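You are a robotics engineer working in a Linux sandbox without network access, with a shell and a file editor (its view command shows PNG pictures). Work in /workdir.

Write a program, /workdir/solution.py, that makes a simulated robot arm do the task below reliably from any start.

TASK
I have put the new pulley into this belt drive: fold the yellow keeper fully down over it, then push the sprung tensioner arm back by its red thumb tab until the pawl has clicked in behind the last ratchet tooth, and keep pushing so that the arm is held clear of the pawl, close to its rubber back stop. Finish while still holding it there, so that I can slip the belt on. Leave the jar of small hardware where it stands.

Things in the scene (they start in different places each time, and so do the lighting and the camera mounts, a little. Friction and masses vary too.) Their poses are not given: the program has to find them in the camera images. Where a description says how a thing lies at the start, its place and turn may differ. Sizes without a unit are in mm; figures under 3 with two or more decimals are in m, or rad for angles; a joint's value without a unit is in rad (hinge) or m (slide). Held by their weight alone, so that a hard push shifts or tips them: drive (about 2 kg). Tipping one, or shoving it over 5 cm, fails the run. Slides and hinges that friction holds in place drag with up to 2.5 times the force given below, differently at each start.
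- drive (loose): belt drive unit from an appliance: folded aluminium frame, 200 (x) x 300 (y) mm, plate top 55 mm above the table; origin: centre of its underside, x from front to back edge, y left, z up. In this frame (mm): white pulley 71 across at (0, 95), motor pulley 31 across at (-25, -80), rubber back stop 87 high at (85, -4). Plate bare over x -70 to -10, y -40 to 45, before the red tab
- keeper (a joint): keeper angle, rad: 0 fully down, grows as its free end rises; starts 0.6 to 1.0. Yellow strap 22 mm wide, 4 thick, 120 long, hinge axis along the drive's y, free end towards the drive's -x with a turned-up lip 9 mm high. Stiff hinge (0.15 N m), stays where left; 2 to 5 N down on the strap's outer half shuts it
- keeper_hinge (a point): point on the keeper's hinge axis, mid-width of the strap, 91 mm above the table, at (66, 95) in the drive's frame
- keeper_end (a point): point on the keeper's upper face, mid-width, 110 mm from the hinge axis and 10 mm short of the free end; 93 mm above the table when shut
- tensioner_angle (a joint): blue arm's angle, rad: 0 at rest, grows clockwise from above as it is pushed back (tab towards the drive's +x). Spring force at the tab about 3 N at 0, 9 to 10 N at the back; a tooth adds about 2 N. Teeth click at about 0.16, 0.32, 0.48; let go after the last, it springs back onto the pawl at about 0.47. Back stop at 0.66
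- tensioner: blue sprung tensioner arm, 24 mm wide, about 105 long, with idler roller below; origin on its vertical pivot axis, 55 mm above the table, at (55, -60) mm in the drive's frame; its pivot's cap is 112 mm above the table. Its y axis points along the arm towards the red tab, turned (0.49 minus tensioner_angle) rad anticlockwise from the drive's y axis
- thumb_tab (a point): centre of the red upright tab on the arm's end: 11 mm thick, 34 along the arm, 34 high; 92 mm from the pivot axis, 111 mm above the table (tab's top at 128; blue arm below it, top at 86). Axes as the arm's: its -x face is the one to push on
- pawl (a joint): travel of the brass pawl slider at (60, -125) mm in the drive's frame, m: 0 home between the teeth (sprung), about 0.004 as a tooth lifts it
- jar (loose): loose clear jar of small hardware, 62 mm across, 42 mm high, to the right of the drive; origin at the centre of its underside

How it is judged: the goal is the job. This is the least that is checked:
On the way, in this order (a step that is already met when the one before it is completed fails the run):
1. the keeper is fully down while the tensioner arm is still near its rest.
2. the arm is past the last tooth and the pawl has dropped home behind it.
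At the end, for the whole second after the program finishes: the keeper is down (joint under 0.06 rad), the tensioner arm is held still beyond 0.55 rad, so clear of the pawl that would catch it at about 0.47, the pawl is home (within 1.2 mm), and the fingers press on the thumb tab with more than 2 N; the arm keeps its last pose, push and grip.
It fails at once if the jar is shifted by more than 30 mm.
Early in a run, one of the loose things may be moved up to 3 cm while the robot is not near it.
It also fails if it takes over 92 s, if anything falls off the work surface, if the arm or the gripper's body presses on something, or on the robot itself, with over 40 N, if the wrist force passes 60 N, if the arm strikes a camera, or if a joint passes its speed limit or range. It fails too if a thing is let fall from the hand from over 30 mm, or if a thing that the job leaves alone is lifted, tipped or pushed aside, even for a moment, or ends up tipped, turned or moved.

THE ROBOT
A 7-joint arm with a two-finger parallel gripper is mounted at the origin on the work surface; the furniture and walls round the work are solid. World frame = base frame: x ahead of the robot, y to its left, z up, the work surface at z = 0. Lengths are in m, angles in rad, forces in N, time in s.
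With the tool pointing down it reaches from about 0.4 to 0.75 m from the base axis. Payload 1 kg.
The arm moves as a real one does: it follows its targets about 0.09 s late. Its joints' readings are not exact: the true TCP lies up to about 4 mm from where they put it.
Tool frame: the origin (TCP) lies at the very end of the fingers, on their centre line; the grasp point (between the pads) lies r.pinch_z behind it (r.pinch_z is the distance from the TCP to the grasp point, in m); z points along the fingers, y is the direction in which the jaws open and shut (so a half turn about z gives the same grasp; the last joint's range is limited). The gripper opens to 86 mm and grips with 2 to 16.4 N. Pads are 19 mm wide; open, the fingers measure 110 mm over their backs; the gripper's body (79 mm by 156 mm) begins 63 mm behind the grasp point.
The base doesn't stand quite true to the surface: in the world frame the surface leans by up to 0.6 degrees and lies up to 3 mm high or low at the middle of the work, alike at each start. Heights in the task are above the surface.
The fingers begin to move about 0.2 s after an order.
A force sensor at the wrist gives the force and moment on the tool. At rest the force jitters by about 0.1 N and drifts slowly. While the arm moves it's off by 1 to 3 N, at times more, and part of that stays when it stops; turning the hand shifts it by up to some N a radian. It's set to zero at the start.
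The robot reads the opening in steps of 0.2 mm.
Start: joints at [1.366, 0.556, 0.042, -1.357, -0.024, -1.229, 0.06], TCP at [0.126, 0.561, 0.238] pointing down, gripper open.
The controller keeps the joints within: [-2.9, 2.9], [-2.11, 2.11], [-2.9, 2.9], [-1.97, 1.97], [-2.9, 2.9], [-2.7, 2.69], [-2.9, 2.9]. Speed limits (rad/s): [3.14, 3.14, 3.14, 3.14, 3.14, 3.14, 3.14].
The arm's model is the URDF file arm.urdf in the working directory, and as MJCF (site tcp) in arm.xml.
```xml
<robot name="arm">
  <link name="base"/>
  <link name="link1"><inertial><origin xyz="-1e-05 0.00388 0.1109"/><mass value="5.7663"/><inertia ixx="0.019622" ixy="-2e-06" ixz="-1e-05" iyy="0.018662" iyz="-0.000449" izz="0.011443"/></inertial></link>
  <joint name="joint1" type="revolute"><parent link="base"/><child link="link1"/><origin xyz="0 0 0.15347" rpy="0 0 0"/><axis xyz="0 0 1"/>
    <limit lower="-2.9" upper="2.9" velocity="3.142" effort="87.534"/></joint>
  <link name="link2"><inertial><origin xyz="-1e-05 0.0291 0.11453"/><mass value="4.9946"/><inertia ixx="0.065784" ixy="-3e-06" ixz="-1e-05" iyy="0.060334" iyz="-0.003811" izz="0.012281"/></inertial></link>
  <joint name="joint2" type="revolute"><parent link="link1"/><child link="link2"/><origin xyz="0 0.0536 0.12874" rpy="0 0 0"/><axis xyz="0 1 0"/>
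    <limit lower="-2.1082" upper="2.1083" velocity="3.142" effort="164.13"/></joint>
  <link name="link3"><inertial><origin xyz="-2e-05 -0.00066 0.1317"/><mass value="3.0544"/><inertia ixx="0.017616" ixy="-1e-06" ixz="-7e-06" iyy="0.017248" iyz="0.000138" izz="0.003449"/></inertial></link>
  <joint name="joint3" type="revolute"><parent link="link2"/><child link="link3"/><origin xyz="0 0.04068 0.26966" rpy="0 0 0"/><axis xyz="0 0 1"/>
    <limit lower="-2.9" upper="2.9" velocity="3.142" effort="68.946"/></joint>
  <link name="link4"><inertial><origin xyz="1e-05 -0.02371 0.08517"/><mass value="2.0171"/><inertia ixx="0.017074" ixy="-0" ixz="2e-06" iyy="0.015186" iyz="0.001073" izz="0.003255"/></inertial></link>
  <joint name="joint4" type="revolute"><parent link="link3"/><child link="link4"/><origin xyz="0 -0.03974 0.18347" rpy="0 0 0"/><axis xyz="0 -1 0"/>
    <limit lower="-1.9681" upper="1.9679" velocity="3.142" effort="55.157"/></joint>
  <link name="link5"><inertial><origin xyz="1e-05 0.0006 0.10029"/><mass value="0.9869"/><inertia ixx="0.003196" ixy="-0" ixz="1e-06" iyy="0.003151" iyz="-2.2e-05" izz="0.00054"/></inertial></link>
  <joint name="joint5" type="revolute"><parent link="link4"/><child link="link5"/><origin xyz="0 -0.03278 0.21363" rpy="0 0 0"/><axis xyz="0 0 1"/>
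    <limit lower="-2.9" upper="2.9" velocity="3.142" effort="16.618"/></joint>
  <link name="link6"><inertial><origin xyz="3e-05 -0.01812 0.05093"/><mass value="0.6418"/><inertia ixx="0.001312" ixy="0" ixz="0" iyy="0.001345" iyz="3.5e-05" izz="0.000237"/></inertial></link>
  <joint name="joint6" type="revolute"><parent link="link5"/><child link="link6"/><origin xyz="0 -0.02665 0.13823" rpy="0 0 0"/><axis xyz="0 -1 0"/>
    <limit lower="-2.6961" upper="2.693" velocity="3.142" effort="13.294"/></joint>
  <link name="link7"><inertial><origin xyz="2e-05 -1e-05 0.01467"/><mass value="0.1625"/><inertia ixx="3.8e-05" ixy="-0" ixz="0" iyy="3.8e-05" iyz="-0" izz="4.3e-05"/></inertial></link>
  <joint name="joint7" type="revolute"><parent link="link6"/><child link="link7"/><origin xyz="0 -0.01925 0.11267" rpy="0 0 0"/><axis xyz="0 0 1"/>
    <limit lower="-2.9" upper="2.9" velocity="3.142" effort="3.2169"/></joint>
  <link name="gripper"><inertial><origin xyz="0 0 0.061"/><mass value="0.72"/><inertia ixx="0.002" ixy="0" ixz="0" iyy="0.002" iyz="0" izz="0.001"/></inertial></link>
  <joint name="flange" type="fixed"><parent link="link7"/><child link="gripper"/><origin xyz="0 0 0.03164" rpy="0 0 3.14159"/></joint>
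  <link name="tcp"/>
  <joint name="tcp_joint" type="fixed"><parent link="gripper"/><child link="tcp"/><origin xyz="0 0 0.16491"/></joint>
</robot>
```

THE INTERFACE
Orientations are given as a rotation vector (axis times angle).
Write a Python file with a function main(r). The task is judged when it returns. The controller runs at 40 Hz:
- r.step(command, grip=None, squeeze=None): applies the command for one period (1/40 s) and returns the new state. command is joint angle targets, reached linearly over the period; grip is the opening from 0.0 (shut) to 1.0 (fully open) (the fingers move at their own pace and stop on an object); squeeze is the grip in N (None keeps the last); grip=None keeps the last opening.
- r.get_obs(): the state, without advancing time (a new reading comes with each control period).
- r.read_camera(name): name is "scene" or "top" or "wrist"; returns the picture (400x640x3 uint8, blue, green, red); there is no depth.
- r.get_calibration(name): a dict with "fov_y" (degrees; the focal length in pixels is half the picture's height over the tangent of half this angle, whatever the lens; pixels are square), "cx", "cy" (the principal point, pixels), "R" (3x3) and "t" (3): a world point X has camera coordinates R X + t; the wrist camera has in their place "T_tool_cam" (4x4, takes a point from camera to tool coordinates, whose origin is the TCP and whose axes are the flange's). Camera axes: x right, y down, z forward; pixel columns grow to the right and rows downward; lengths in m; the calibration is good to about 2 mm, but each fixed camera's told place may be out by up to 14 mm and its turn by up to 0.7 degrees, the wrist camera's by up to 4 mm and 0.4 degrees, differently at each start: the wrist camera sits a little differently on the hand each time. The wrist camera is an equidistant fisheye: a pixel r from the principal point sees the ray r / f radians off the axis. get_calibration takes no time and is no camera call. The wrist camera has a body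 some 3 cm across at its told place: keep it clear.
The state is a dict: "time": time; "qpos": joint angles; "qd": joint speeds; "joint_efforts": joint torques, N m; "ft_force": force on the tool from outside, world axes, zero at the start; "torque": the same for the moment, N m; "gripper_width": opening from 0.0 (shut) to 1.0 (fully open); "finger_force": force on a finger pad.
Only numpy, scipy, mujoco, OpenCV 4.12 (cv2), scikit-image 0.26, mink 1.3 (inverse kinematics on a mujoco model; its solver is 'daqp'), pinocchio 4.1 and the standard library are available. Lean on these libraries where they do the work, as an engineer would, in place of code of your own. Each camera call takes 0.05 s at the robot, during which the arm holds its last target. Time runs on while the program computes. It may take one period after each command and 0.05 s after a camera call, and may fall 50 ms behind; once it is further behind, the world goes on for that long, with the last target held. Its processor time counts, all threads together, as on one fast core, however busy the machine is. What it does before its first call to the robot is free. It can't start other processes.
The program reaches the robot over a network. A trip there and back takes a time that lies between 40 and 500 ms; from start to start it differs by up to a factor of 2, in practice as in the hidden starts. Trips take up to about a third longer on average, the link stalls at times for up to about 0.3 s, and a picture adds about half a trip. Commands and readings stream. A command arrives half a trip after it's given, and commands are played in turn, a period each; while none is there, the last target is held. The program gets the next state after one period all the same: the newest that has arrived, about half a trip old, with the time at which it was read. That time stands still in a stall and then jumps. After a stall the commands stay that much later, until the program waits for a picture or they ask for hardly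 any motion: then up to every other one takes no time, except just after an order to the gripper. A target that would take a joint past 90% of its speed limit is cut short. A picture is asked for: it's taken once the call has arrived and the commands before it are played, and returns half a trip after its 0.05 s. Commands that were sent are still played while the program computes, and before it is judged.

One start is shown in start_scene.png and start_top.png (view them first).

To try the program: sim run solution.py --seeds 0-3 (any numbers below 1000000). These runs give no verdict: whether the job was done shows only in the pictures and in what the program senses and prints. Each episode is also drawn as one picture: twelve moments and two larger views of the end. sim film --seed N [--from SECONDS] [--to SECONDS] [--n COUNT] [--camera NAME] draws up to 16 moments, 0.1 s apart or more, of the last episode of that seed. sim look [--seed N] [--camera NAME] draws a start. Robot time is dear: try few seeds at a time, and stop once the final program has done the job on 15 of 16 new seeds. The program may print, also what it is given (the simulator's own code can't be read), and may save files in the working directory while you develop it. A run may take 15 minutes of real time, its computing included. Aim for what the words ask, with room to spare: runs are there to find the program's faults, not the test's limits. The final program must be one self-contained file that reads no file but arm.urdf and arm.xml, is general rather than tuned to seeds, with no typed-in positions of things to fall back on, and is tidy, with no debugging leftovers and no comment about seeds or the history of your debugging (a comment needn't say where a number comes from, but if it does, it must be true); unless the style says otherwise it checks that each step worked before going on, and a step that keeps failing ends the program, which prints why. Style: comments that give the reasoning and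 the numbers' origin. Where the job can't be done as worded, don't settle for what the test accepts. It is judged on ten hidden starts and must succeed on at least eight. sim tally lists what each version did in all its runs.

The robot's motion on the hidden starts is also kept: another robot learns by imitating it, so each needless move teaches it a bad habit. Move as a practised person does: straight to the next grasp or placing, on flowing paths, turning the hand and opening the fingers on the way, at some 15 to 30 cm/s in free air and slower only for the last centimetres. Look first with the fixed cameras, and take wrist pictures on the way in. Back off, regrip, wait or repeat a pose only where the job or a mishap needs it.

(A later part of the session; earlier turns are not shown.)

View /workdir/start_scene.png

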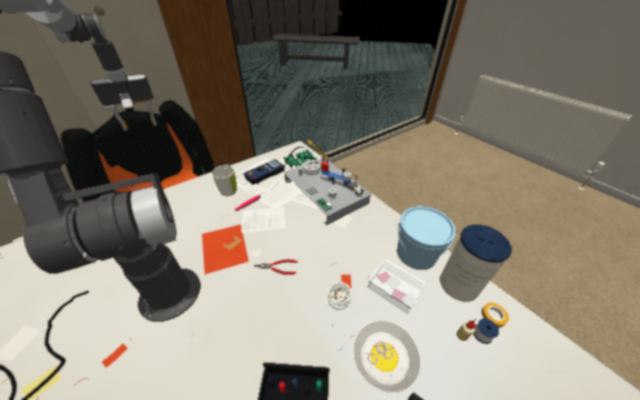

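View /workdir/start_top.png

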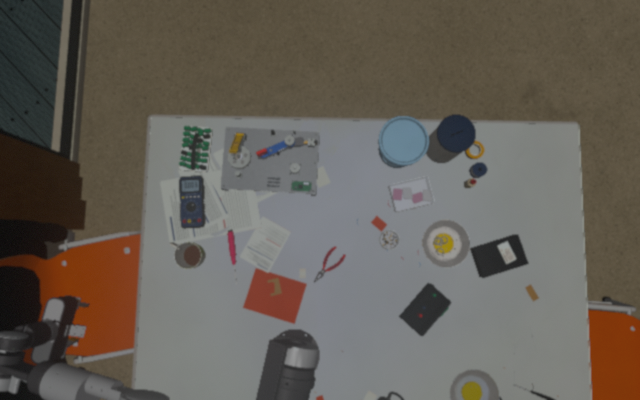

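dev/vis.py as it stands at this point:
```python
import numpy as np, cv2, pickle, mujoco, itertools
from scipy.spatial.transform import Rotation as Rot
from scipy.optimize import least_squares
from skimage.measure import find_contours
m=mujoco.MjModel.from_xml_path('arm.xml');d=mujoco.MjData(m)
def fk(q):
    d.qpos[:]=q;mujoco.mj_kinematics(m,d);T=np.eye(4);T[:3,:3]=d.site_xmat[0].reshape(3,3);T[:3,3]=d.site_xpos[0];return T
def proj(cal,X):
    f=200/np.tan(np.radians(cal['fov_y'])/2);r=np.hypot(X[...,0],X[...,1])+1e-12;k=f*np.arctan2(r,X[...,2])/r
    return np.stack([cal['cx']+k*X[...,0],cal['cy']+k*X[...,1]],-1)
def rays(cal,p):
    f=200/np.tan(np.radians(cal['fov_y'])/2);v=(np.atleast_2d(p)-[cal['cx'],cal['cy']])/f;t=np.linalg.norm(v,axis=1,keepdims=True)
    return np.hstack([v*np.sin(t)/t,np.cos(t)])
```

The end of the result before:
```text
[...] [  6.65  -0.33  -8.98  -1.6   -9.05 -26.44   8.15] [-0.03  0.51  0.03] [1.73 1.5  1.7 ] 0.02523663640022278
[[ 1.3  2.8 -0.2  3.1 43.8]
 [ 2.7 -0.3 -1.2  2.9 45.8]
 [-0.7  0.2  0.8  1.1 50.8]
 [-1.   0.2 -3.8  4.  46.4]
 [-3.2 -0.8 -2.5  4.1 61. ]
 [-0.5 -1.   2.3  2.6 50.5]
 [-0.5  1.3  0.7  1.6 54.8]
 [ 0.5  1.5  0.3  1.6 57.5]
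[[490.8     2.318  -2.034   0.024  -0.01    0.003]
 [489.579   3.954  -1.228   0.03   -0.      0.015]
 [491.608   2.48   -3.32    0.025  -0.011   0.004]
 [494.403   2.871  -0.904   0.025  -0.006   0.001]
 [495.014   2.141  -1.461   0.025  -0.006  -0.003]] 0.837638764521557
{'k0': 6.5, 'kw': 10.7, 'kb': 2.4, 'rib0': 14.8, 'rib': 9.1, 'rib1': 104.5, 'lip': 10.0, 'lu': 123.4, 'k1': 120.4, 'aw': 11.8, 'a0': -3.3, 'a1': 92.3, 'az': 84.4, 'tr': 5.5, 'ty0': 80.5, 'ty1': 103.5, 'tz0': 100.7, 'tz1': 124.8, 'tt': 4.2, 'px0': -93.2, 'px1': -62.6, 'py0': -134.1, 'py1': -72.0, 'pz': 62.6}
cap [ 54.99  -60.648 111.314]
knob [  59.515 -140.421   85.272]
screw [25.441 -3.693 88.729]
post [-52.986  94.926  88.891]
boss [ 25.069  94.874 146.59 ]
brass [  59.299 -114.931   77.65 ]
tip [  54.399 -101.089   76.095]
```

```bash
cd /workdir; python3 - <<'E'
import sys;sys.path.insert(0,'dev')
from vis import *
np.set_printoptions(suppress=True,precision=2,linewidth=150)
D=pickle.load(open('dev/p1_s2.pkl','rb'))
for i,(q,s) in enumerate(D['log']):
    if i%10==0 and i<100 or 105<i<128: print(i,round(s['time'],3),fk(q)[:3,3]*1000,(fk(s['qpos'])-fk(q))[:3,3]*1000,np.abs(s['qd']).max().round(3),s['ft_force'],round(s['gripper_width'],2))
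for w in D['w']:print(w[1]['time'],(fk(w[1]['qpos'])-fk(w[2]))[:3,3]*1000,w[1]['qd'])
E
```

```text
0 0.875 [125.15 561.16 238.2 ] [0.01 0.11 0.13] 0.002 [ 0.25 -0.07 -0.09] 1.0
10 1.125 [127.73 557.89 238.25] [-2.53  3.35  0.06] 0.002 [-0.07 -0.11 -0.05] 1.0
20 1.367 [140.75 541.39 238.49] [-15.6   19.87  -0.14] 0.019 [-0.11 -0.06 -0.2 ] 0.98
30 1.617 [168.35 506.42 239.  ] [-39.96  49.11   0.37] 0.195 [-0.14  0.3  -0.57] 0.51
40 1.875 [210.25 453.31 239.77] [-60.    75.85  -0.58] 0.345 [-0.36 -0.22  0.48] 0.02
50 2.125 [262.95 386.52 240.75] [-77.45  99.36  -0.27] 0.438 [-0.63  0.37 -0.27] 0.0
60 2.375 [320.85 313.14 241.82] [-87.15 112.49   0.29] 0.636 [-1.21 -0.07 -0.09] 0.0
70 2.625 [377.43 241.43 242.86] [-87.89 113.04   0.82] 0.739 [-0.06 -1.56  0.16] 0.0
80 2.867 [426.39 179.38 243.77] [-82.85 105.76   1.03] 0.813 [-1.43 -0.26  0.09] 0.0
90 3.125 [462.84 133.19 244.44] [-65.49  79.22   2.69] 0.711 [-0.76 -0.83  0.33] 0.0
106 3.525 [490.6   98.   244.95] [-29.61  32.76   3.12] 0.368 [-0.71 -0.62  0.36] 0.0
107 3.542 [491.21  97.22 244.96] [-28.34  31.14   3.13] 0.352 [-0.05 -0.44  0.12] 0.0
108 3.575 [491.73  96.57 244.97] [-25.25  27.24   3.16] 0.324 [-0.67 -0.65  0.34] 0.0
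109 3.6 [492.15  96.04 244.98] [-23.16  24.57   3.18] 0.303 [-1.35 -0.96  0.26] 0.0
110 3.6 [492.48  95.62 244.99] [-23.5   24.99   3.17] 0.303 [-1.35 -0.96  0.26] 0.0
111 3.625 [492.73  95.3  244.99] [-21.39  22.31   3.21] 0.283 [-1.31 -1.65 -0.12] 0.0
112 3.675 [492.92  95.06 245.  ] [-17.27  17.19   3.22] 0.24 [-1.79 -1.84  0.53] 0.0
113 3.7 [493.04  94.9  245.  ] [-15.21  15.04   3.1 ] 0.224 [-1.23 -1.42  0.38] 0.0
114 3.725 [493.12  94.81 245.  ] [-13.2   13.07   2.87] 0.203 [-1.5  -1.22  0.5 ] 0.0
115 3.733 [493.16  94.75 245.  ] [-12.59  12.46   2.77] 0.195 [-1.31 -1.26  0.05] 0.0
116 3.75 [493.18  94.73 245.  ] [-11.4   11.2    2.56] 0.184 [-1.33 -0.66  0.43] 0.0
117 3.8 [493.18  94.73 245.  ] [-8.41  7.77  1.88] 0.15 [-1.12 -0.47  0.53] 0.0
118 3.825 [493.18  94.73 245.  ] [-7.12  6.28  1.57] 0.133 [-1.28 -0.74  0.14] 0.0
119 3.85 [493.18  94.73 245.  ] [-5.91  4.99  1.31] 0.117 [-1.48 -0.79  0.61] 0.0
120 3.875 [493.18  94.73 245.  ] [-4.85  3.87  1.08] 0.103 [-1.36 -0.57  0.33] 0.0
121 3.9 [493.18  94.73 245.  ] [-3.93  2.9   0.87] 0.086 [-1.35 -0.66  0.14] 0.0
122 3.925 [493.18  94.73 245.  ] [-3.13  2.1   0.73] 0.076 [-1.13 -0.5   0.26] 0.0
123 4.442 [493.17  94.67 245.  ] [-0.06 -0.39  0.11] 0.011 [-1.33 -0.7  -0.03] 0.0
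124 4.458 [493.08  94.25 245.  ] [0.04 0.11 0.1 ] 0.012 [-1.49 -0.6   0.21] 0.0
125 4.475 [492.86  93.21 245.  ] [0.29 1.28 0.11] 0.012 [-1.45 -0.53  0.2 ] 0.0
126 4.5 [492.47  91.36 245.  ] [0.66 3.32 0.06] 0.011 [-1.46 -0.26  0.25] 0.0
127 4.542 [491.89  88.6  245.  ] [1.21 6.3  0.03] 0.005 [-1.42 -0.72  0.06] 0.0
4.4083 [-0.08 -0.57  0.14] [ 0.  0.  0. -0. -0. -0.  0.]
5.65 [ 0.44  0.19 -0.32] [ 0.01 -0.01  0.01 -0.01  0.01  0.01 -0.  ]
6.8583 [0.94 1.48 1.33] [ 0.    0.01 -0.   -0.   -0.   -0.    0.  ]
8.0917 [-0.94  0.67 -0.7 ] [ 0.01 -0.    0.01  0.02  0.    0.01 -0.  ]
10.1833 [-0.32 -1.55 -0.34] [ 0.01 -0.01 -0.    0.   -0.   -0.    0.  ]
```

```bash
cd /workdir; cat > solution.py <<'E'
"""Fold the belt drive's keeper down, then push its tensioner back and hold it there.

The top camera finds the drive to a few centimetres.  Wrist pictures then give its pose and
both joint angles to a millimetre or two, by fitting a model of its coloured parts to their
outlines.  Both pushes are made with the shut fingertips, along the arc of the part's hinge.

Lengths are in mm, angles in rad, forces in N.  A hand pose is (x, y, z, yaw) of the TCP with
the fingers pointing down.  Sizes come from the task's description unless marked "measured",
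which means measured in wrist pictures.
"""
import itertools
from dataclasses import dataclass

import cv2
import mink
import mujoco
import numpy as np
from scipy.interpolate import BPoly
from scipy.ndimage import map_coordinates, uniform_filter1d
from scipy.optimize import least_squares
from scipy.spatial.transform import Rotation
from skimage.measure import find_contours

PERIOD = 1 / 40
TRIES = 3

# The drive, in its own frame.
HINGE = np.array([66.0, 95.0, 91.0])
PIVOT = np.array([55.0, -60.0, 0.0])
ARM_REST_TURN = 0.49
TAB_RADIUS = 92.0
TAB_HALF_THICKNESS = 5.5
STRAP_HALF_THICKNESS = 2.0
FINGER_HALF_WIDTH = 9.5

# What counts as done.
KEEPER_DOWN = 0.04
HOLD_ANGLE = 0.625          # 3 mm of tab travel short of the back stop at 0.66
HOLD_TOLERANCE = 0.03

# Speeds in mm/s.
FREE_SPEED = 260.0
FOLD_SPEED = 90.0
PUSH_SPEED = 55.0
CREEP_SPEED = 7.0
ACCELERATION = 600.0
TURN_LEVER = 200.0          # a turn of 1 rad is paced like a move of this length

SEATED_FORCE = 7.0
JAM_FORCE = 25.0            # twice what the spring and a tooth need together


class Failure(Exception):
    """A step cannot be done; the message says why."""


# ---------------------------------------------------------------- geometry

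def rot_z(angle):
    c, s = np.cos(angle), np.sin(angle)
    return np.array([[c, -s, 0], [s, c, 0], [0, 0, 1]])


def rot_y(angle):
    c, s = np.cos(angle), np.sin(angle)
    return np.array([[c, 0, s], [0, 1, 0], [-s, 0, c]])


def box(xs, ys, zs):
    return np.array(list(itertools.product(xs, ys, zs)), float)


def stadium(y0, y1, radius, zs):
    """Corners of an upright prism with round ends centred on (0, y0) and (0, y1)."""
    a = np.linspace(0, np.pi, 7)
    x, y = radius * np.cos(a), radius * np.sin(a)
    return np.vstack([np.c_[np.r_[x, x], np.r_[y1 + y, y0 - y], np.full(14, z)] for z in zs])


# Convex pieces of the coloured parts, in the frames of hinge, pivot and drive.  The knuckle,
# the ribs, the lip's flare, the rounding of tab and arm, and the circuit board are measured.
KEEPER_PIECES = [
    box((0, -120), (-10.8, 10.8), (0, 2)),
    stadium(-0.2, 0.2, 6.3, (-10.8, 10.8))[:, [0, 2, 1]],
    box((-15, -104), (-10.8, 10.8), (0, 8.5)),
    np.vstack([box((-116, -120), (-10.8, 10.8), (0,)), box((-120.5, -123.5), (-10.8, 10.8), (10,))]),
]
ARM_PIECE = stadium(0, 92, 11.8, (84, 86))
TAB_PIECE = np.vstack([stadium(80.5, 103.5, 5.5, (100, 124.5)), stadium(80.5, 103.5, 4, (128,))])
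BOARD_PIECE = box((-93.2, -62.6), (-134, -72), (62.5,))


@dataclass
class Drive:
    """The drive's pose in the world and its two joint angles."""
    origin: np.ndarray
    yaw: float
    keeper: float = 0.8     # the middle of its starting range
    arm: float = 0.0

    def to_world(self, points):
        return points @ rot_z(self.yaw).T + self.origin

    def hand_to_world(self, poses):
        poses = np.asarray(poses, float)
        return np.concatenate([self.to_world(poses[..., :3]), poses[..., 3:] + self.yaw], axis=-1)

    def parts(self):
        """World corners of the convex pieces, by colour."""
        fold, swing = rot_y(self.keeper).T, rot_z(ARM_REST_TURN - self.arm).T
        return {"yellow": [self.to_world(piece @ fold + HINGE) for piece in KEEPER_PIECES],
                "blue": [self.to_world(ARM_PIECE @ swing + PIVOT)],
                "red": [self.to_world(TAB_PIECE @ swing + PIVOT)],
                "green": [self.to_world(BOARD_PIECE)]}


@dataclass
class Camera:
    """A camera whose pose takes camera coordinates to those of the world or the tool."""
    focal: float
    centre: np.ndarray
    rotation: np.ndarray
    position: np.ndarray
    fisheye: bool

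    @classmethod
    def from_calibration(cls, cal):
        focal = 200 / np.tan(np.radians(cal["fov_y"]) / 2)
        centre = np.array([cal["cx"], cal["cy"]])
        if "T_tool_cam" in cal:
            mount = np.asarray(cal["T_tool_cam"])
            return cls(focal, centre, mount[:3, :3], 1000 * mount[:3, 3], True)
        rotation = np.asarray(cal["R"]).T
        return cls(focal, centre, rotation, -1000 * rotation @ cal["t"], False)

    def moved(self, rotation, position):
        return Camera(self.focal, self.centre, rotation @ self.rotation,
                      rotation @ self.position + position, self.fisheye)

    def local(self, points):
        return (points - self.position) @ self.rotation

    def project(self, points):
        p = self.local(points)
        r = np.linalg.norm(p[..., :2], axis=-1, keepdims=True) + 1e-9
        scale = np.arctan2(r, p[..., 2:]) / r if self.fisheye else 1 / p[..., 2:]
        return self.centre + self.focal * scale * p[..., :2]

    def rays(self, pixels):
        """Unit rays in camera coordinates."""
        v = (pixels - self.centre) / self.focal
        r = np.linalg.norm(v, axis=-1, keepdims=True) + 1e-9
        angle = r if self.fisheye else np.arctan(r)
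        return np.concatenate([v / r * np.sin(angle), np.cos(angle)], axis=-1)

    def at_height(self, pixels, z):
        ray = self.rays(pixels) @ self.rotation.T
        return self.position + ray * (z - self.position[2]) / ray[..., 2:]


# ---------------------------------------------------------------- vision

def sample(image, pixels):
    return map_coordinates(image, [pixels[..., 1], pixels[..., 0]], order=1, mode="nearest")


def calibrate_on_fingers(camera, picture):
    """Shift the wrist camera's told place until the open pads' edges fit their picture.

    Its mounting error of up to 4 mm is more than the gap to be left at the back stop.
    """
    # The measured edges of one pad that stand out against the table, in the tool frame.
    edges = np.array([[(8.1, 48, -0.3), (8.1, 44, -0.3)], [(6.7, 43, -0.3), (-9, 43, -1.6)],
                      [(-9, 43, -1.6), (-9, 43, -26.4)], [(-9, 43.3, -26.4), (-9, 45, -26.4)]])
    points, normals = [], []
    for side in (1, -1):
        for (a, b), count in zip(edges * (1, side, 1), (5, 10, 10, 4)):
            along = camera.project(b) - camera.project(a)
            points.append(a + np.linspace(0.15, 0.85, count)[:, None] * (b - a))
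            normals.append(np.tile((-along[1], along[0]), (count, 1)) / np.linalg.norm(along))
    points, normals = np.vstack(points), np.vstack(normals)

    blue = cv2.GaussianBlur(picture[..., 0].astype(np.float32), (0, 0), 1)  # the pads are orange
    shift = np.zeros(3)
    for pitch in (1.5, 0.4, 0.15):
        shifts = shift + pitch * box(*[range(-4, 5)] * 3)
        pixels = camera.project(points - shifts[:, None])
        contrast = np.abs(sample(blue, pixels + normals) - sample(blue, pixels - normals))
        shift = shifts[contrast.mean(axis=1).argmax()]
    if np.linalg.norm(shift) > 7:   # more than the mounting can be out: the fit has missed
        return camera
    return camera.moved(np.eye(3), shift)


def colour_masks(picture):
    hue, saturation, value = cv2.split(cv2.cvtColor(cv2.GaussianBlur(picture, (3, 3), 0),
                                                    cv2.COLOR_BGR2HSV))
    vivid = (saturation > 105) & (value > 25)
    return {"yellow": vivid & (hue > 13) & (hue < 35),
            "red": vivid & ((hue < 9) | (hue > 170)),
            "blue": vivid & (hue > 98) & (hue < 125),
            "green": (saturation > 70) & (value > 15) & (hue > 55) & (hue < 92)}


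def find_blobs(mask, camera, height, least, most):
    """Label image, and (label, world xy) of the blobs covering least..most mm2 at that height."""
    count, labels, stats, centres = cv2.connectedComponentsWithStats(mask.astype(np.uint8))
    places = camera.at_height(centres[1:], height)
    areas = stats[1:, cv2.CC_STAT_AREA] * (np.linalg.norm(places - camera.position, axis=1)
                                           / camera.focal) ** 2
    return labels, [(i + 1, places[i, :2]) for i in range(count - 1) if least < areas[i] < most]


# Bounds on each part's apparent area in mm2, wide enough for any view from above.
PART_AREAS = {"yellow": (450, 5000), "blue": (400, 3500), "red": (100, 1800), "green": (400, 3000)}


def spot_drive(camera, masks, keeper, arm):
    """Rough pose, from the yellow, blue and red blobs that lie as keeper, arm and tab do.

    Returns the drive and, by colour, the mask of each part's own blob.
    """
    centres = {colour: pieces[0].mean(axis=0)
               for colour, pieces in Drive(np.zeros(3), 0.0, keeper, arm).parts().items()}
    found = {colour: find_blobs(masks[colour], camera, centres[colour][2], *PART_AREAS[colour])
             for colour in centres}
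    colours = ("yellow", "blue", "red")
    model = np.array([complex(*centres[colour][:2]) for colour in colours])
    best_misfit, best = 18.0, None      # the keeper's unknown angle alone moves its centre 9 mm
    for triple in itertools.product(*(found[colour][1] for colour in colours)):
        seen = np.array([complex(*place) for _, place in triple])
        yaw = np.angle(np.vdot(model - model.mean(), seen - seen.mean()))
        origins = seen - model * np.exp(1j * yaw)
        misfit = np.abs(origins - origins.mean()).max()
        if misfit < best_misfit:
            best_misfit, best = misfit, (origins.mean(), yaw, triple)
    if best is None:
        return None, {}
    origin, yaw, triple = best
    drive = Drive(np.array([origin.real, origin.imag, 0.0]), yaw, keeper, arm)
    blobs = {colour: found[colour][0] == label for colour, (label, _) in zip(colours, triple)}
    board = drive.to_world(centres["green"])[:2]
    for label, place in found["green"][1]:
        if np.linalg.norm(place - board) < 35:
            blobs["green"] = found["green"][0] == label
    return drive, blobs


def outline(picture, blob, colour):
    """Sub-pixel outline of a blob: where its colour has faded to half its strength nearby."""
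    x, y, w, h = cv2.boundingRect(blob.astype(np.uint8))
    corner = np.maximum((x - 6, y - 6), 0)
    window = np.s_[corner[1]:y + h + 6, corner[0]:x + w + 6]
    blob = blob[window].astype(np.uint8)
    b, g, r = cv2.split(cv2.GaussianBlur(picture[window].astype(np.float32), (0, 0), 0.7))
    strength = {"yellow": np.minimum(r, g) - b, "red": r - np.maximum(g, b),
                "blue": b - np.maximum(r, 0.8 * g), "green": g - np.maximum(r, 0.9 * b)}[colour]
    near = np.ones((5, 5), np.uint8)
    share = strength / np.maximum(cv2.dilate(strength * blob, near), 1) * cv2.dilate(blob, near)
    share[cv2.erode(blob, np.ones((7, 7), np.uint8)) > 0] = 1   # shadows inside are no edges
    return max(find_contours(share, 0.5), key=len)[::3, ::-1] + corner


def hull_distance(points, corners):
    """Signed distance of 2-D points from the convex hull of the corners."""
    hull = corners[cv2.convexHull(corners.astype(np.float32), returnPoints=False)[:, 0]]
    sides = np.roll(hull, -1, axis=0) - hull
    normals = np.c_[sides[:, 1], -sides[:, 0]] / (np.linalg.norm(sides, axis=1)[:, None] + 1e-12)
    return (points @ normals.T - (hull * normals).sum(axis=1)).max(axis=1)


def outline_errors(drive, camera, rays):
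    """Distance in pixels of each outline point from the model's silhouette, by colour."""
    errors = {}
    for colour, pieces in drive.parts().items():
        if colour in rays:
            ray = rays[colour]
            # On the plane z = 1 straight edges stay straight; the last factor roughly
            # undoes that plane's stretching away from the axis.
            distances = [hull_distance(ray[:, :2] / ray[:, 2:], p[:, :2] / p[:, 2:])
                         for p in map(camera.local, pieces)]
            errors[colour] = np.min(distances, axis=0) * camera.focal * ray[:, 2] ** 1.5
    return errors


def hand_mask(mount, shape):
    """The part of a wrist picture that the shut fingers and the gripper's body cover (measured)."""
    mask = np.zeros(shape, np.uint8)
    edge = [(9.5, 0, 0), (9.5, 10.5, 0), (9.5, 10.5, -26), (0, 19, -36), (-24, 19, -36)]
    edge = np.array(edge + [(x, -y, z) for x, y, z in edge[::-1]], float)
    pixels = mount.project(edge).round().astype(np.int32)
    cv2.fillPoly(mask, [pixels], 1)
    mask[pixels[:, 1].max():] = 1
    return mask


def measure_drive(picture, camera, mount, keeper, arm):
    """Fit the drive's pose and joint angles to a wrist picture; None if they do not fit it."""
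    hand = hand_mask(mount, picture.shape[:2])
    masks = colour_masks(picture)
    masks["yellow"] &= hand == 0        # the pads are nearly the keeper's colour
    rough, blobs = spot_drive(camera, masks, keeper, arm)
    if rough is None:
        return None

    # Where something else hides a part, its outline there is not its own edge.
    margin = np.ones((7, 7), np.uint8)
    hidden = {"yellow": hand, "green": hand, "red": np.zeros_like(hand),
              "blue": hand | blobs["red"].astype(np.uint8)}
    rays = {}
    for colour, blob in blobs.items():
        pixels = outline(picture, blob, colour)
        pixels = pixels[sample(cv2.dilate(hidden[colour], margin), pixels) == 0]
        rays[colour] = camera.rays(pixels)

    def unpack(v):
        return Drive(v[:3], *v[3:])

    def residuals(v):
        errors = outline_errors(unpack(v), camera, rays)
        # The drive stands on the table, whose height is known to a few mm.
        return np.concatenate([*errors.values(), [v[2] / 4]])

    v = np.r_[rough.origin, rough.yaw, keeper, arm]
    for outlier_pixels in (4.0, 0.8):
        v = least_squares(residuals, v, loss="cauchy", f_scale=outlier_pixels, max_nfev=15,
                          x_scale=(1, 1, 1, 0.01, 0.02, 0.01), ftol=1e-4).x
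    drive = unpack(v)
    errors = outline_errors(drive, camera, rays)
    fits = all(np.mean(np.abs(errors[colour]) < 1.5) > 0.5 for colour in ("yellow", "blue", "red"))
    return drive if fits and abs(drive.origin[2]) < 14 else None


# ---------------------------------------------------------------- motion

def curve(*controls):
    """Hand poses along the Bezier curve with these control poses."""
    return BPoly(np.array(controls, float)[:, None], [0, 1])(np.linspace(0, 1, 60))


def timed(legs, end_speed=0.0):
    """One pose per control period along (poses, speed) legs, without a stop between legs."""
    poses = np.vstack([leg for leg, _ in legs])
    speeds = np.concatenate([np.broadcast_to(speed, len(leg)) for leg, speed in legs]).astype(float)
    steps = np.linalg.norm(np.diff(poses, axis=0) * (1, 1, 1, TURN_LEVER), axis=1)
    speeds[0], speeds[-1] = 0.0, end_speed
    for i, step in enumerate(steps):
        speeds[i + 1] = min(speeds[i + 1], np.sqrt(speeds[i] ** 2 + 2 * ACCELERATION * step))
    for i, step in reversed(list(enumerate(steps))):
        speeds[i] = min(speeds[i], np.sqrt(speeds[i + 1] ** 2 + 2 * ACCELERATION * step))
    times = np.r_[0, np.cumsum(2 * steps / np.maximum(speeds[1:] + speeds[:-1], 1e-6))]
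    ticks = np.arange(-2 * PERIOD, times[-1] + 3 * PERIOD, PERIOD)
    path = np.column_stack([np.interp(ticks, times, column) for column in poses.T])
    return uniform_filter1d(path, 5, axis=0, mode="nearest")    # rounds off the acceleration


class Robot:
    """Cartesian moves, force watching and wrist pictures on top of the joint interface."""

    def __init__(self, r):
        self.r = r
        model = mujoco.MjModel.from_xml_path("arm.xml")
        self.target, self.actual = mink.Configuration(model), mink.Configuration(model)
        self.limits = [mink.ConfigurationLimit(model, min_distance_from_limits=0.04)]
        # Close to the base the elbow runs out of range: there the hand leans, the TCP stays true.
        self.reach = mink.FrameTask("tcp", "site", position_cost=1.0, orientation_cost=0.03)
        self.posture = mink.PostureTask(model, cost=[0, 0, 0.002, 0, 0.002, 0, 0])
        self.posture.set_target(np.zeros(model.nq))

        self.state = r.get_obs()
        self.target.update(self.state["qpos"])
        rotation, position = self.tool()
        self.pose = np.r_[position, np.arctan2(rotation[1, 0], rotation[0, 0])]
        self.force_offset = np.zeros(3)
        self.mount = Camera.from_calibration(r.get_calibration("wrist"))

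    def tool(self):
        """The tool's rotation and position according to the newest joint readings."""
        self.actual.update(self.state["qpos"])
        tcp = self.actual.get_transform_frame_to_world("tcp", "site")
        return tcp.rotation().as_matrix(), 1000 * tcp.translation()

    def force(self):
        return self.state["ft_force"] - self.force_offset

    def zero_force(self):
        self.force_offset = np.array(self.state["ft_force"])

    def command(self, pose):
        down = mink.SO3.from_matrix(Rotation.from_euler("xz", (np.pi, pose[3])).as_matrix())
        self.reach.set_target(mink.SE3.from_rotation_and_translation(down, pose[:3] / 1000))
        for _ in range(2):
            change = mink.solve_ik(self.target, [self.reach, self.posture], 1.0, "daqp",
                                   damping=1e-6, limits=self.limits)
            self.target.integrate_inplace(change, 1.0)
        self.pose = pose
        self.state = self.r.step(self.target.q, grip=0.0)

    def follow(self, path, until=lambda: False):
        """Stream the poses; returns True if `until` came true on the way."""
        for pose in path:
            self.command(pose)
            if np.linalg.norm(self.force()) > JAM_FORCE or until():
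                return True
        return False

    def hold(self, seconds, until=lambda: False):
        return self.follow([self.pose] * round(seconds / PERIOD), until)

    def look(self, keeper, arm):
        """Measure the drive in a wrist picture, given rough values of its joint angles."""
        self.hold(0.1)      # the arm trails its targets by 0.09 s
        for _ in range(TRIES):
            picture = self.r.read_camera("wrist")
            self.state = self.r.get_obs()
            # After a stall of the link the newest reading may still date from the move.
            for _ in range(20):
                if np.abs(self.state["qd"]).max() < 0.04:
                    break
                self.command(self.pose)
            drive = measure_drive(picture, self.mount.moved(*self.tool()), self.mount, keeper, arm)
            if drive is not None:
                return drive
        raise Failure("the wrist camera cannot make out the drive")


# ---------------------------------------------------------------- the job

# Above the raised keeper (its lip reaches 200 mm) and a little to its left, on the way in:
# from there the fingers do not hide it and its slope shows.
VIEW_POSE = (15.0, 130.0, 230.0, 0.0)
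PUSH_HEIGHT = 104.0         # fingertips 18 mm above the blue arm, 24 mm below the tab's top
TAB_STANDOFF = 12.0


def fold_pose(angle):
    """Hand pose, in the drive's frame, with the fingertips' front edge on the keeper.

    The edge starts 90 mm out, where the raised lip clears the fingers, and slides to 104 mm,
    so that the fingertips end up between the lip and the boss (measured: out to 75 mm).
    """
    radius = np.interp(angle, (0, 1), (104, 90))
    edge = HINGE + rot_y(angle) @ (-radius, 0, STRAP_HALF_THICKNESS)
    return np.r_[edge + (FINGER_HALF_WIDTH, 0, 0), 0.0]


def push_pose(angle, gap=0.0):
    """Hand pose, in the drive's frame, with the fingers' side square to the tab's face."""
    turn = ARM_REST_TURN - angle
    offset = (-TAB_HALF_THICKNESS - FINGER_HALF_WIDTH - gap, TAB_RADIUS, PUSH_HEIGHT)
    return np.r_[PIVOT + rot_z(turn) @ offset, turn]


def find_drive(r):
    camera = Camera.from_calibration(r.get_calibration("top"))
    for _ in range(TRIES):
        drive, _ = spot_drive(camera, colour_masks(r.read_camera("top")), Drive.keeper, Drive.arm)
        if drive is not None:
            return drive
    raise Failure("the top camera cannot find the drive")


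def fold_keeper(robot, drive):
    """Swing down behind the strap, fold it along its arc and press until it is felt to seat."""
    start = min(drive.keeper + 0.15, 1.1)
    arc = drive.hand_to_world([fold_pose(a) for a in np.linspace(start, 0.015, 60)])
    tangent = (arc[1] - arc[0]) / np.linalg.norm(arc[1] - arc[0])
    above = np.r_[arc[0, :2], robot.pose[2] - 10, arc[0, 3]]
    approach = curve(robot.pose, above, arc[0] - 15 * tangent, arc[0])
    press = np.linspace(arc[-1], arc[-1] - (0, 0, 6, 0), 10)
    robot.zero_force()
    path = timed([(approach, 0.7 * FREE_SPEED), (arc, FOLD_SPEED), (press, CREEP_SPEED)])

    def seated():
        return robot.force()[2] > SEATED_FORCE and robot.tool()[1][2] < arc[-1, 2] + 5

    robot.follow(path, seated) or robot.hold(0.5, seated)


def go_to_tab(robot, drive):
    """Lift off the keeper and swing round the tab's end, turning the hand to face it."""
    end = push_pose(0.0, TAB_STANDOFF)
    lift = robot.pose + (0, 0, 35, 0)
    wide = drive.hand_to_world(end + (-22, 10, 18, -0.1))
    robot.follow(timed([(curve(robot.pose, lift, wide, drive.hand_to_world(end)), 0.7 * FREE_SPEED)]))


def push_tensioner(robot, drive):
    robot.zero_force()
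    arc = drive.hand_to_world([push_pose(a) for a in np.linspace(0, HOLD_ANGLE, 60)])
    speeds = np.interp(np.linspace(0, 1, 60), (0, 0.75, 1), (PUSH_SPEED, PUSH_SPEED, 20))
    robot.follow(timed([(np.linspace(robot.pose, arc[0], 15), PUSH_SPEED), (arc, speeds)]))


def do_job(r):
    robot = Robot(r)
    robot.mount = calibrate_on_fingers(robot.mount, r.read_camera("wrist"))
    drive = find_drive(r)
    view = drive.hand_to_world(VIEW_POSE)
    robot.follow(timed([(curve(robot.pose, view), FREE_SPEED)]))
    drive = robot.look(drive.keeper, 0.0)
    print(drive)
    fold_keeper(robot, drive)
    go_to_tab(robot, drive)
    drive = robot.look(0.0, 0.0)
    print(drive)
    push_tensioner(robot, drive)
    drive = robot.look(0.0, HOLD_ANGLE)
    print(drive, robot.force())


def main(r):
    try:
        do_job(r)
    except Failure as reason:
        print(f"Stopped: {reason}.")
E
cat > dev/wrap.py <<'E'

import pickle,time as _t
_main=main
class Rec:
    def __init__(s,r):s.r=r;s.log=[];s.pics=[];s.cal={};s.pinch_z=r.pinch_z
    def step(s,q,**k):
        o=s.r.step(q,**k);s.log.append((np.array(q),o));return o
    def get_obs(s):return s.r.get_obs()
    def get_calibration(s,n):s.cal[n]=s.r.get_calibration(n);return s.cal[n]
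    def read_camera(s,n):
        im=s.r.read_camera(n);s.pics.append((n,im,s.r.get_obs(),len(s.log)));return im
def main(r):
    R=Rec(r)
    try:_main(R)
    finally:
        if R.log:
            q=R.log[-1][0]
            for i in range(40):R.step(q)
        n='dev/rec_%d.pkl'%(_t.time()*10%1e7);pickle.dump(dict(log=R.log,pics=R.pics,cal=R.cal),open(n,'wb'));print(n)
E
cat > dev/off.py <<'E'
import sys,time;sys.path.insert(0,'.');sys.path.insert(0,'dev')
from solution import *
import pickle
from vis import fk
D=pickle.load(open('dev/p1_s2.pkl','rb'))
mt=Camera.from_calibration(D['cal']['wrist']);t=time.time();m2=calibrate_on_fingers(mt,cv2.imread('dev/wr_2.png'));print(m2.position-mt.position,time.time()-t)
top=Camera.from_calibration(D['cal']['top'])
for s in range(1,17):print(s,spot_drive(top,colour_masks(cv2.imread(f'dev/top_{s}.png')),.8,0)[0])
for im,st,_ in D['w']:
    T=fk(st['qpos']);t=time.time();print(measure_drive(im,m2.moved(T[:3,:3],T[:3,3]*1000),m2,.8,0),time.time()-t)
im=D['w'][0][0].copy();im[hand_mask(m2,im.shape[:2])>0,2]=200;cv2.imwrite('dev/m.png',im)
E
python3 dev/off.py
```

View /workdir/dev/m.png

```text
[ 2.75 -0.4  -1.25] 0.04442644119262695
1 Drive(origin=array([615.33379007,  43.48800513,   0.        ]), yaw=np.float64(0.19701851065681583), keeper=0.8, arm=0)
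2 Drive(origin=array([491.73569933,   1.87500438,   0.        ]), yaw=np.float64(-0.008588966583157874), keeper=0.8, arm=0)
3 Drive(origin=array([472.08403829,  79.61264346,   0.        ]), yaw=np.float64(0.3481686824553128), keeper=0.8, arm=0)
4 Drive(origin=array([450.13732471,  40.06070441,   0.        ]), yaw=np.float64(-0.3511135594566603), keeper=0.8, arm=0)
5 Drive(origin=array([561.64673006,  10.2796039 ,   0.        ]), yaw=np.float64(0.07428786382727813), keeper=0.8, arm=0)
6 Drive(origin=array([554.37637396,  73.64591475,   0.        ]), yaw=np.float64(-0.09203477120317707), keeper=0.8, arm=0)
7 Drive(origin=array([483.25980961, 122.75337196,   0.        ]), yaw=np.float64(-0.02561885578721296), keeper=0.8, arm=0)
8 Drive(origin=array([617.07994893,  14.97237172,   0.        ]), yaw=np.float64(-0.17805582039683296), keeper=0.8, arm=0)
9 Drive(origin=array([509.13063728,  50.82508019,   0.        ]), yaw=np.float64(0.5999242690923878), keeper=0.8, arm=0)
10 Drive(origin=array([501.10580834,  94.63970543,   0.        ]), yaw=np.float64(-0.25875826983176947), keeper=0.8, arm=0)
11 Drive(origin=array([488.90238816, -13.463914  ,   0.        ]), yaw=np.float64(-0.3488970020860354), keeper=0.8, arm=0)
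12 Drive(origin=array([610.50890235, -18.70011482,   0.        ]), yaw=np.float64(-0.14350377999640404), keeper=0.8, arm=0)
13 Drive(origin=array([634.14876491,  91.64697375,   0.        ]), yaw=np.float64(-0.03038944548392114), keeper=0.8, arm=0)
14 Drive(origin=array([520.83735142,  52.95087698,   0.        ]), yaw=np.float64(-0.11482095327940764), keeper=0.8, arm=0)
15 Drive(origin=array([517.58697247,  86.89412522,   0.        ]), yaw=np.float64(-0.547149034123025), keeper=0.8, arm=0)
16 Drive(origin=array([609.46593482, -12.26165962,   0.        ]), yaw=np.float64(-0.0868824757059428), keeper=0.8, arm=0)
Drive(origin=array([494.14064686,   4.27682727,   0.99373064]), yaw=np.float64(0.02292302956022437), keeper=np.float64(0.8496687249111458), arm=np.float64(-0.0003377779229386769)) 0.0599513053894043
Drive(origin=array([ 4.93547544e+02,  4.81264288e+00, -4.22914543e-02]), yaw=np.float64(0.025534083650142255), keeper=np.float64(0.8470113960867532), arm=np.float64(-0.00040555370954425507)) 0.05762004852294922
Drive(origin=array([494.35284772,   4.11568183,  -2.31863877]), yaw=np.float64(0.02238027723506902), keeper=np.float64(0.848055115039466), arm=np.float64(0.0033228830858439114)) 0.05902886390686035
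Drive(origin=array([497.10246141,   3.59849314,   0.83236166]), yaw=np.float64(0.025389987827757553), keeper=np.float64(0.8400213174077108), arm=np.float64(0.003150300498437569)) 0.050063371658325195
None 0.002882719039916992
```

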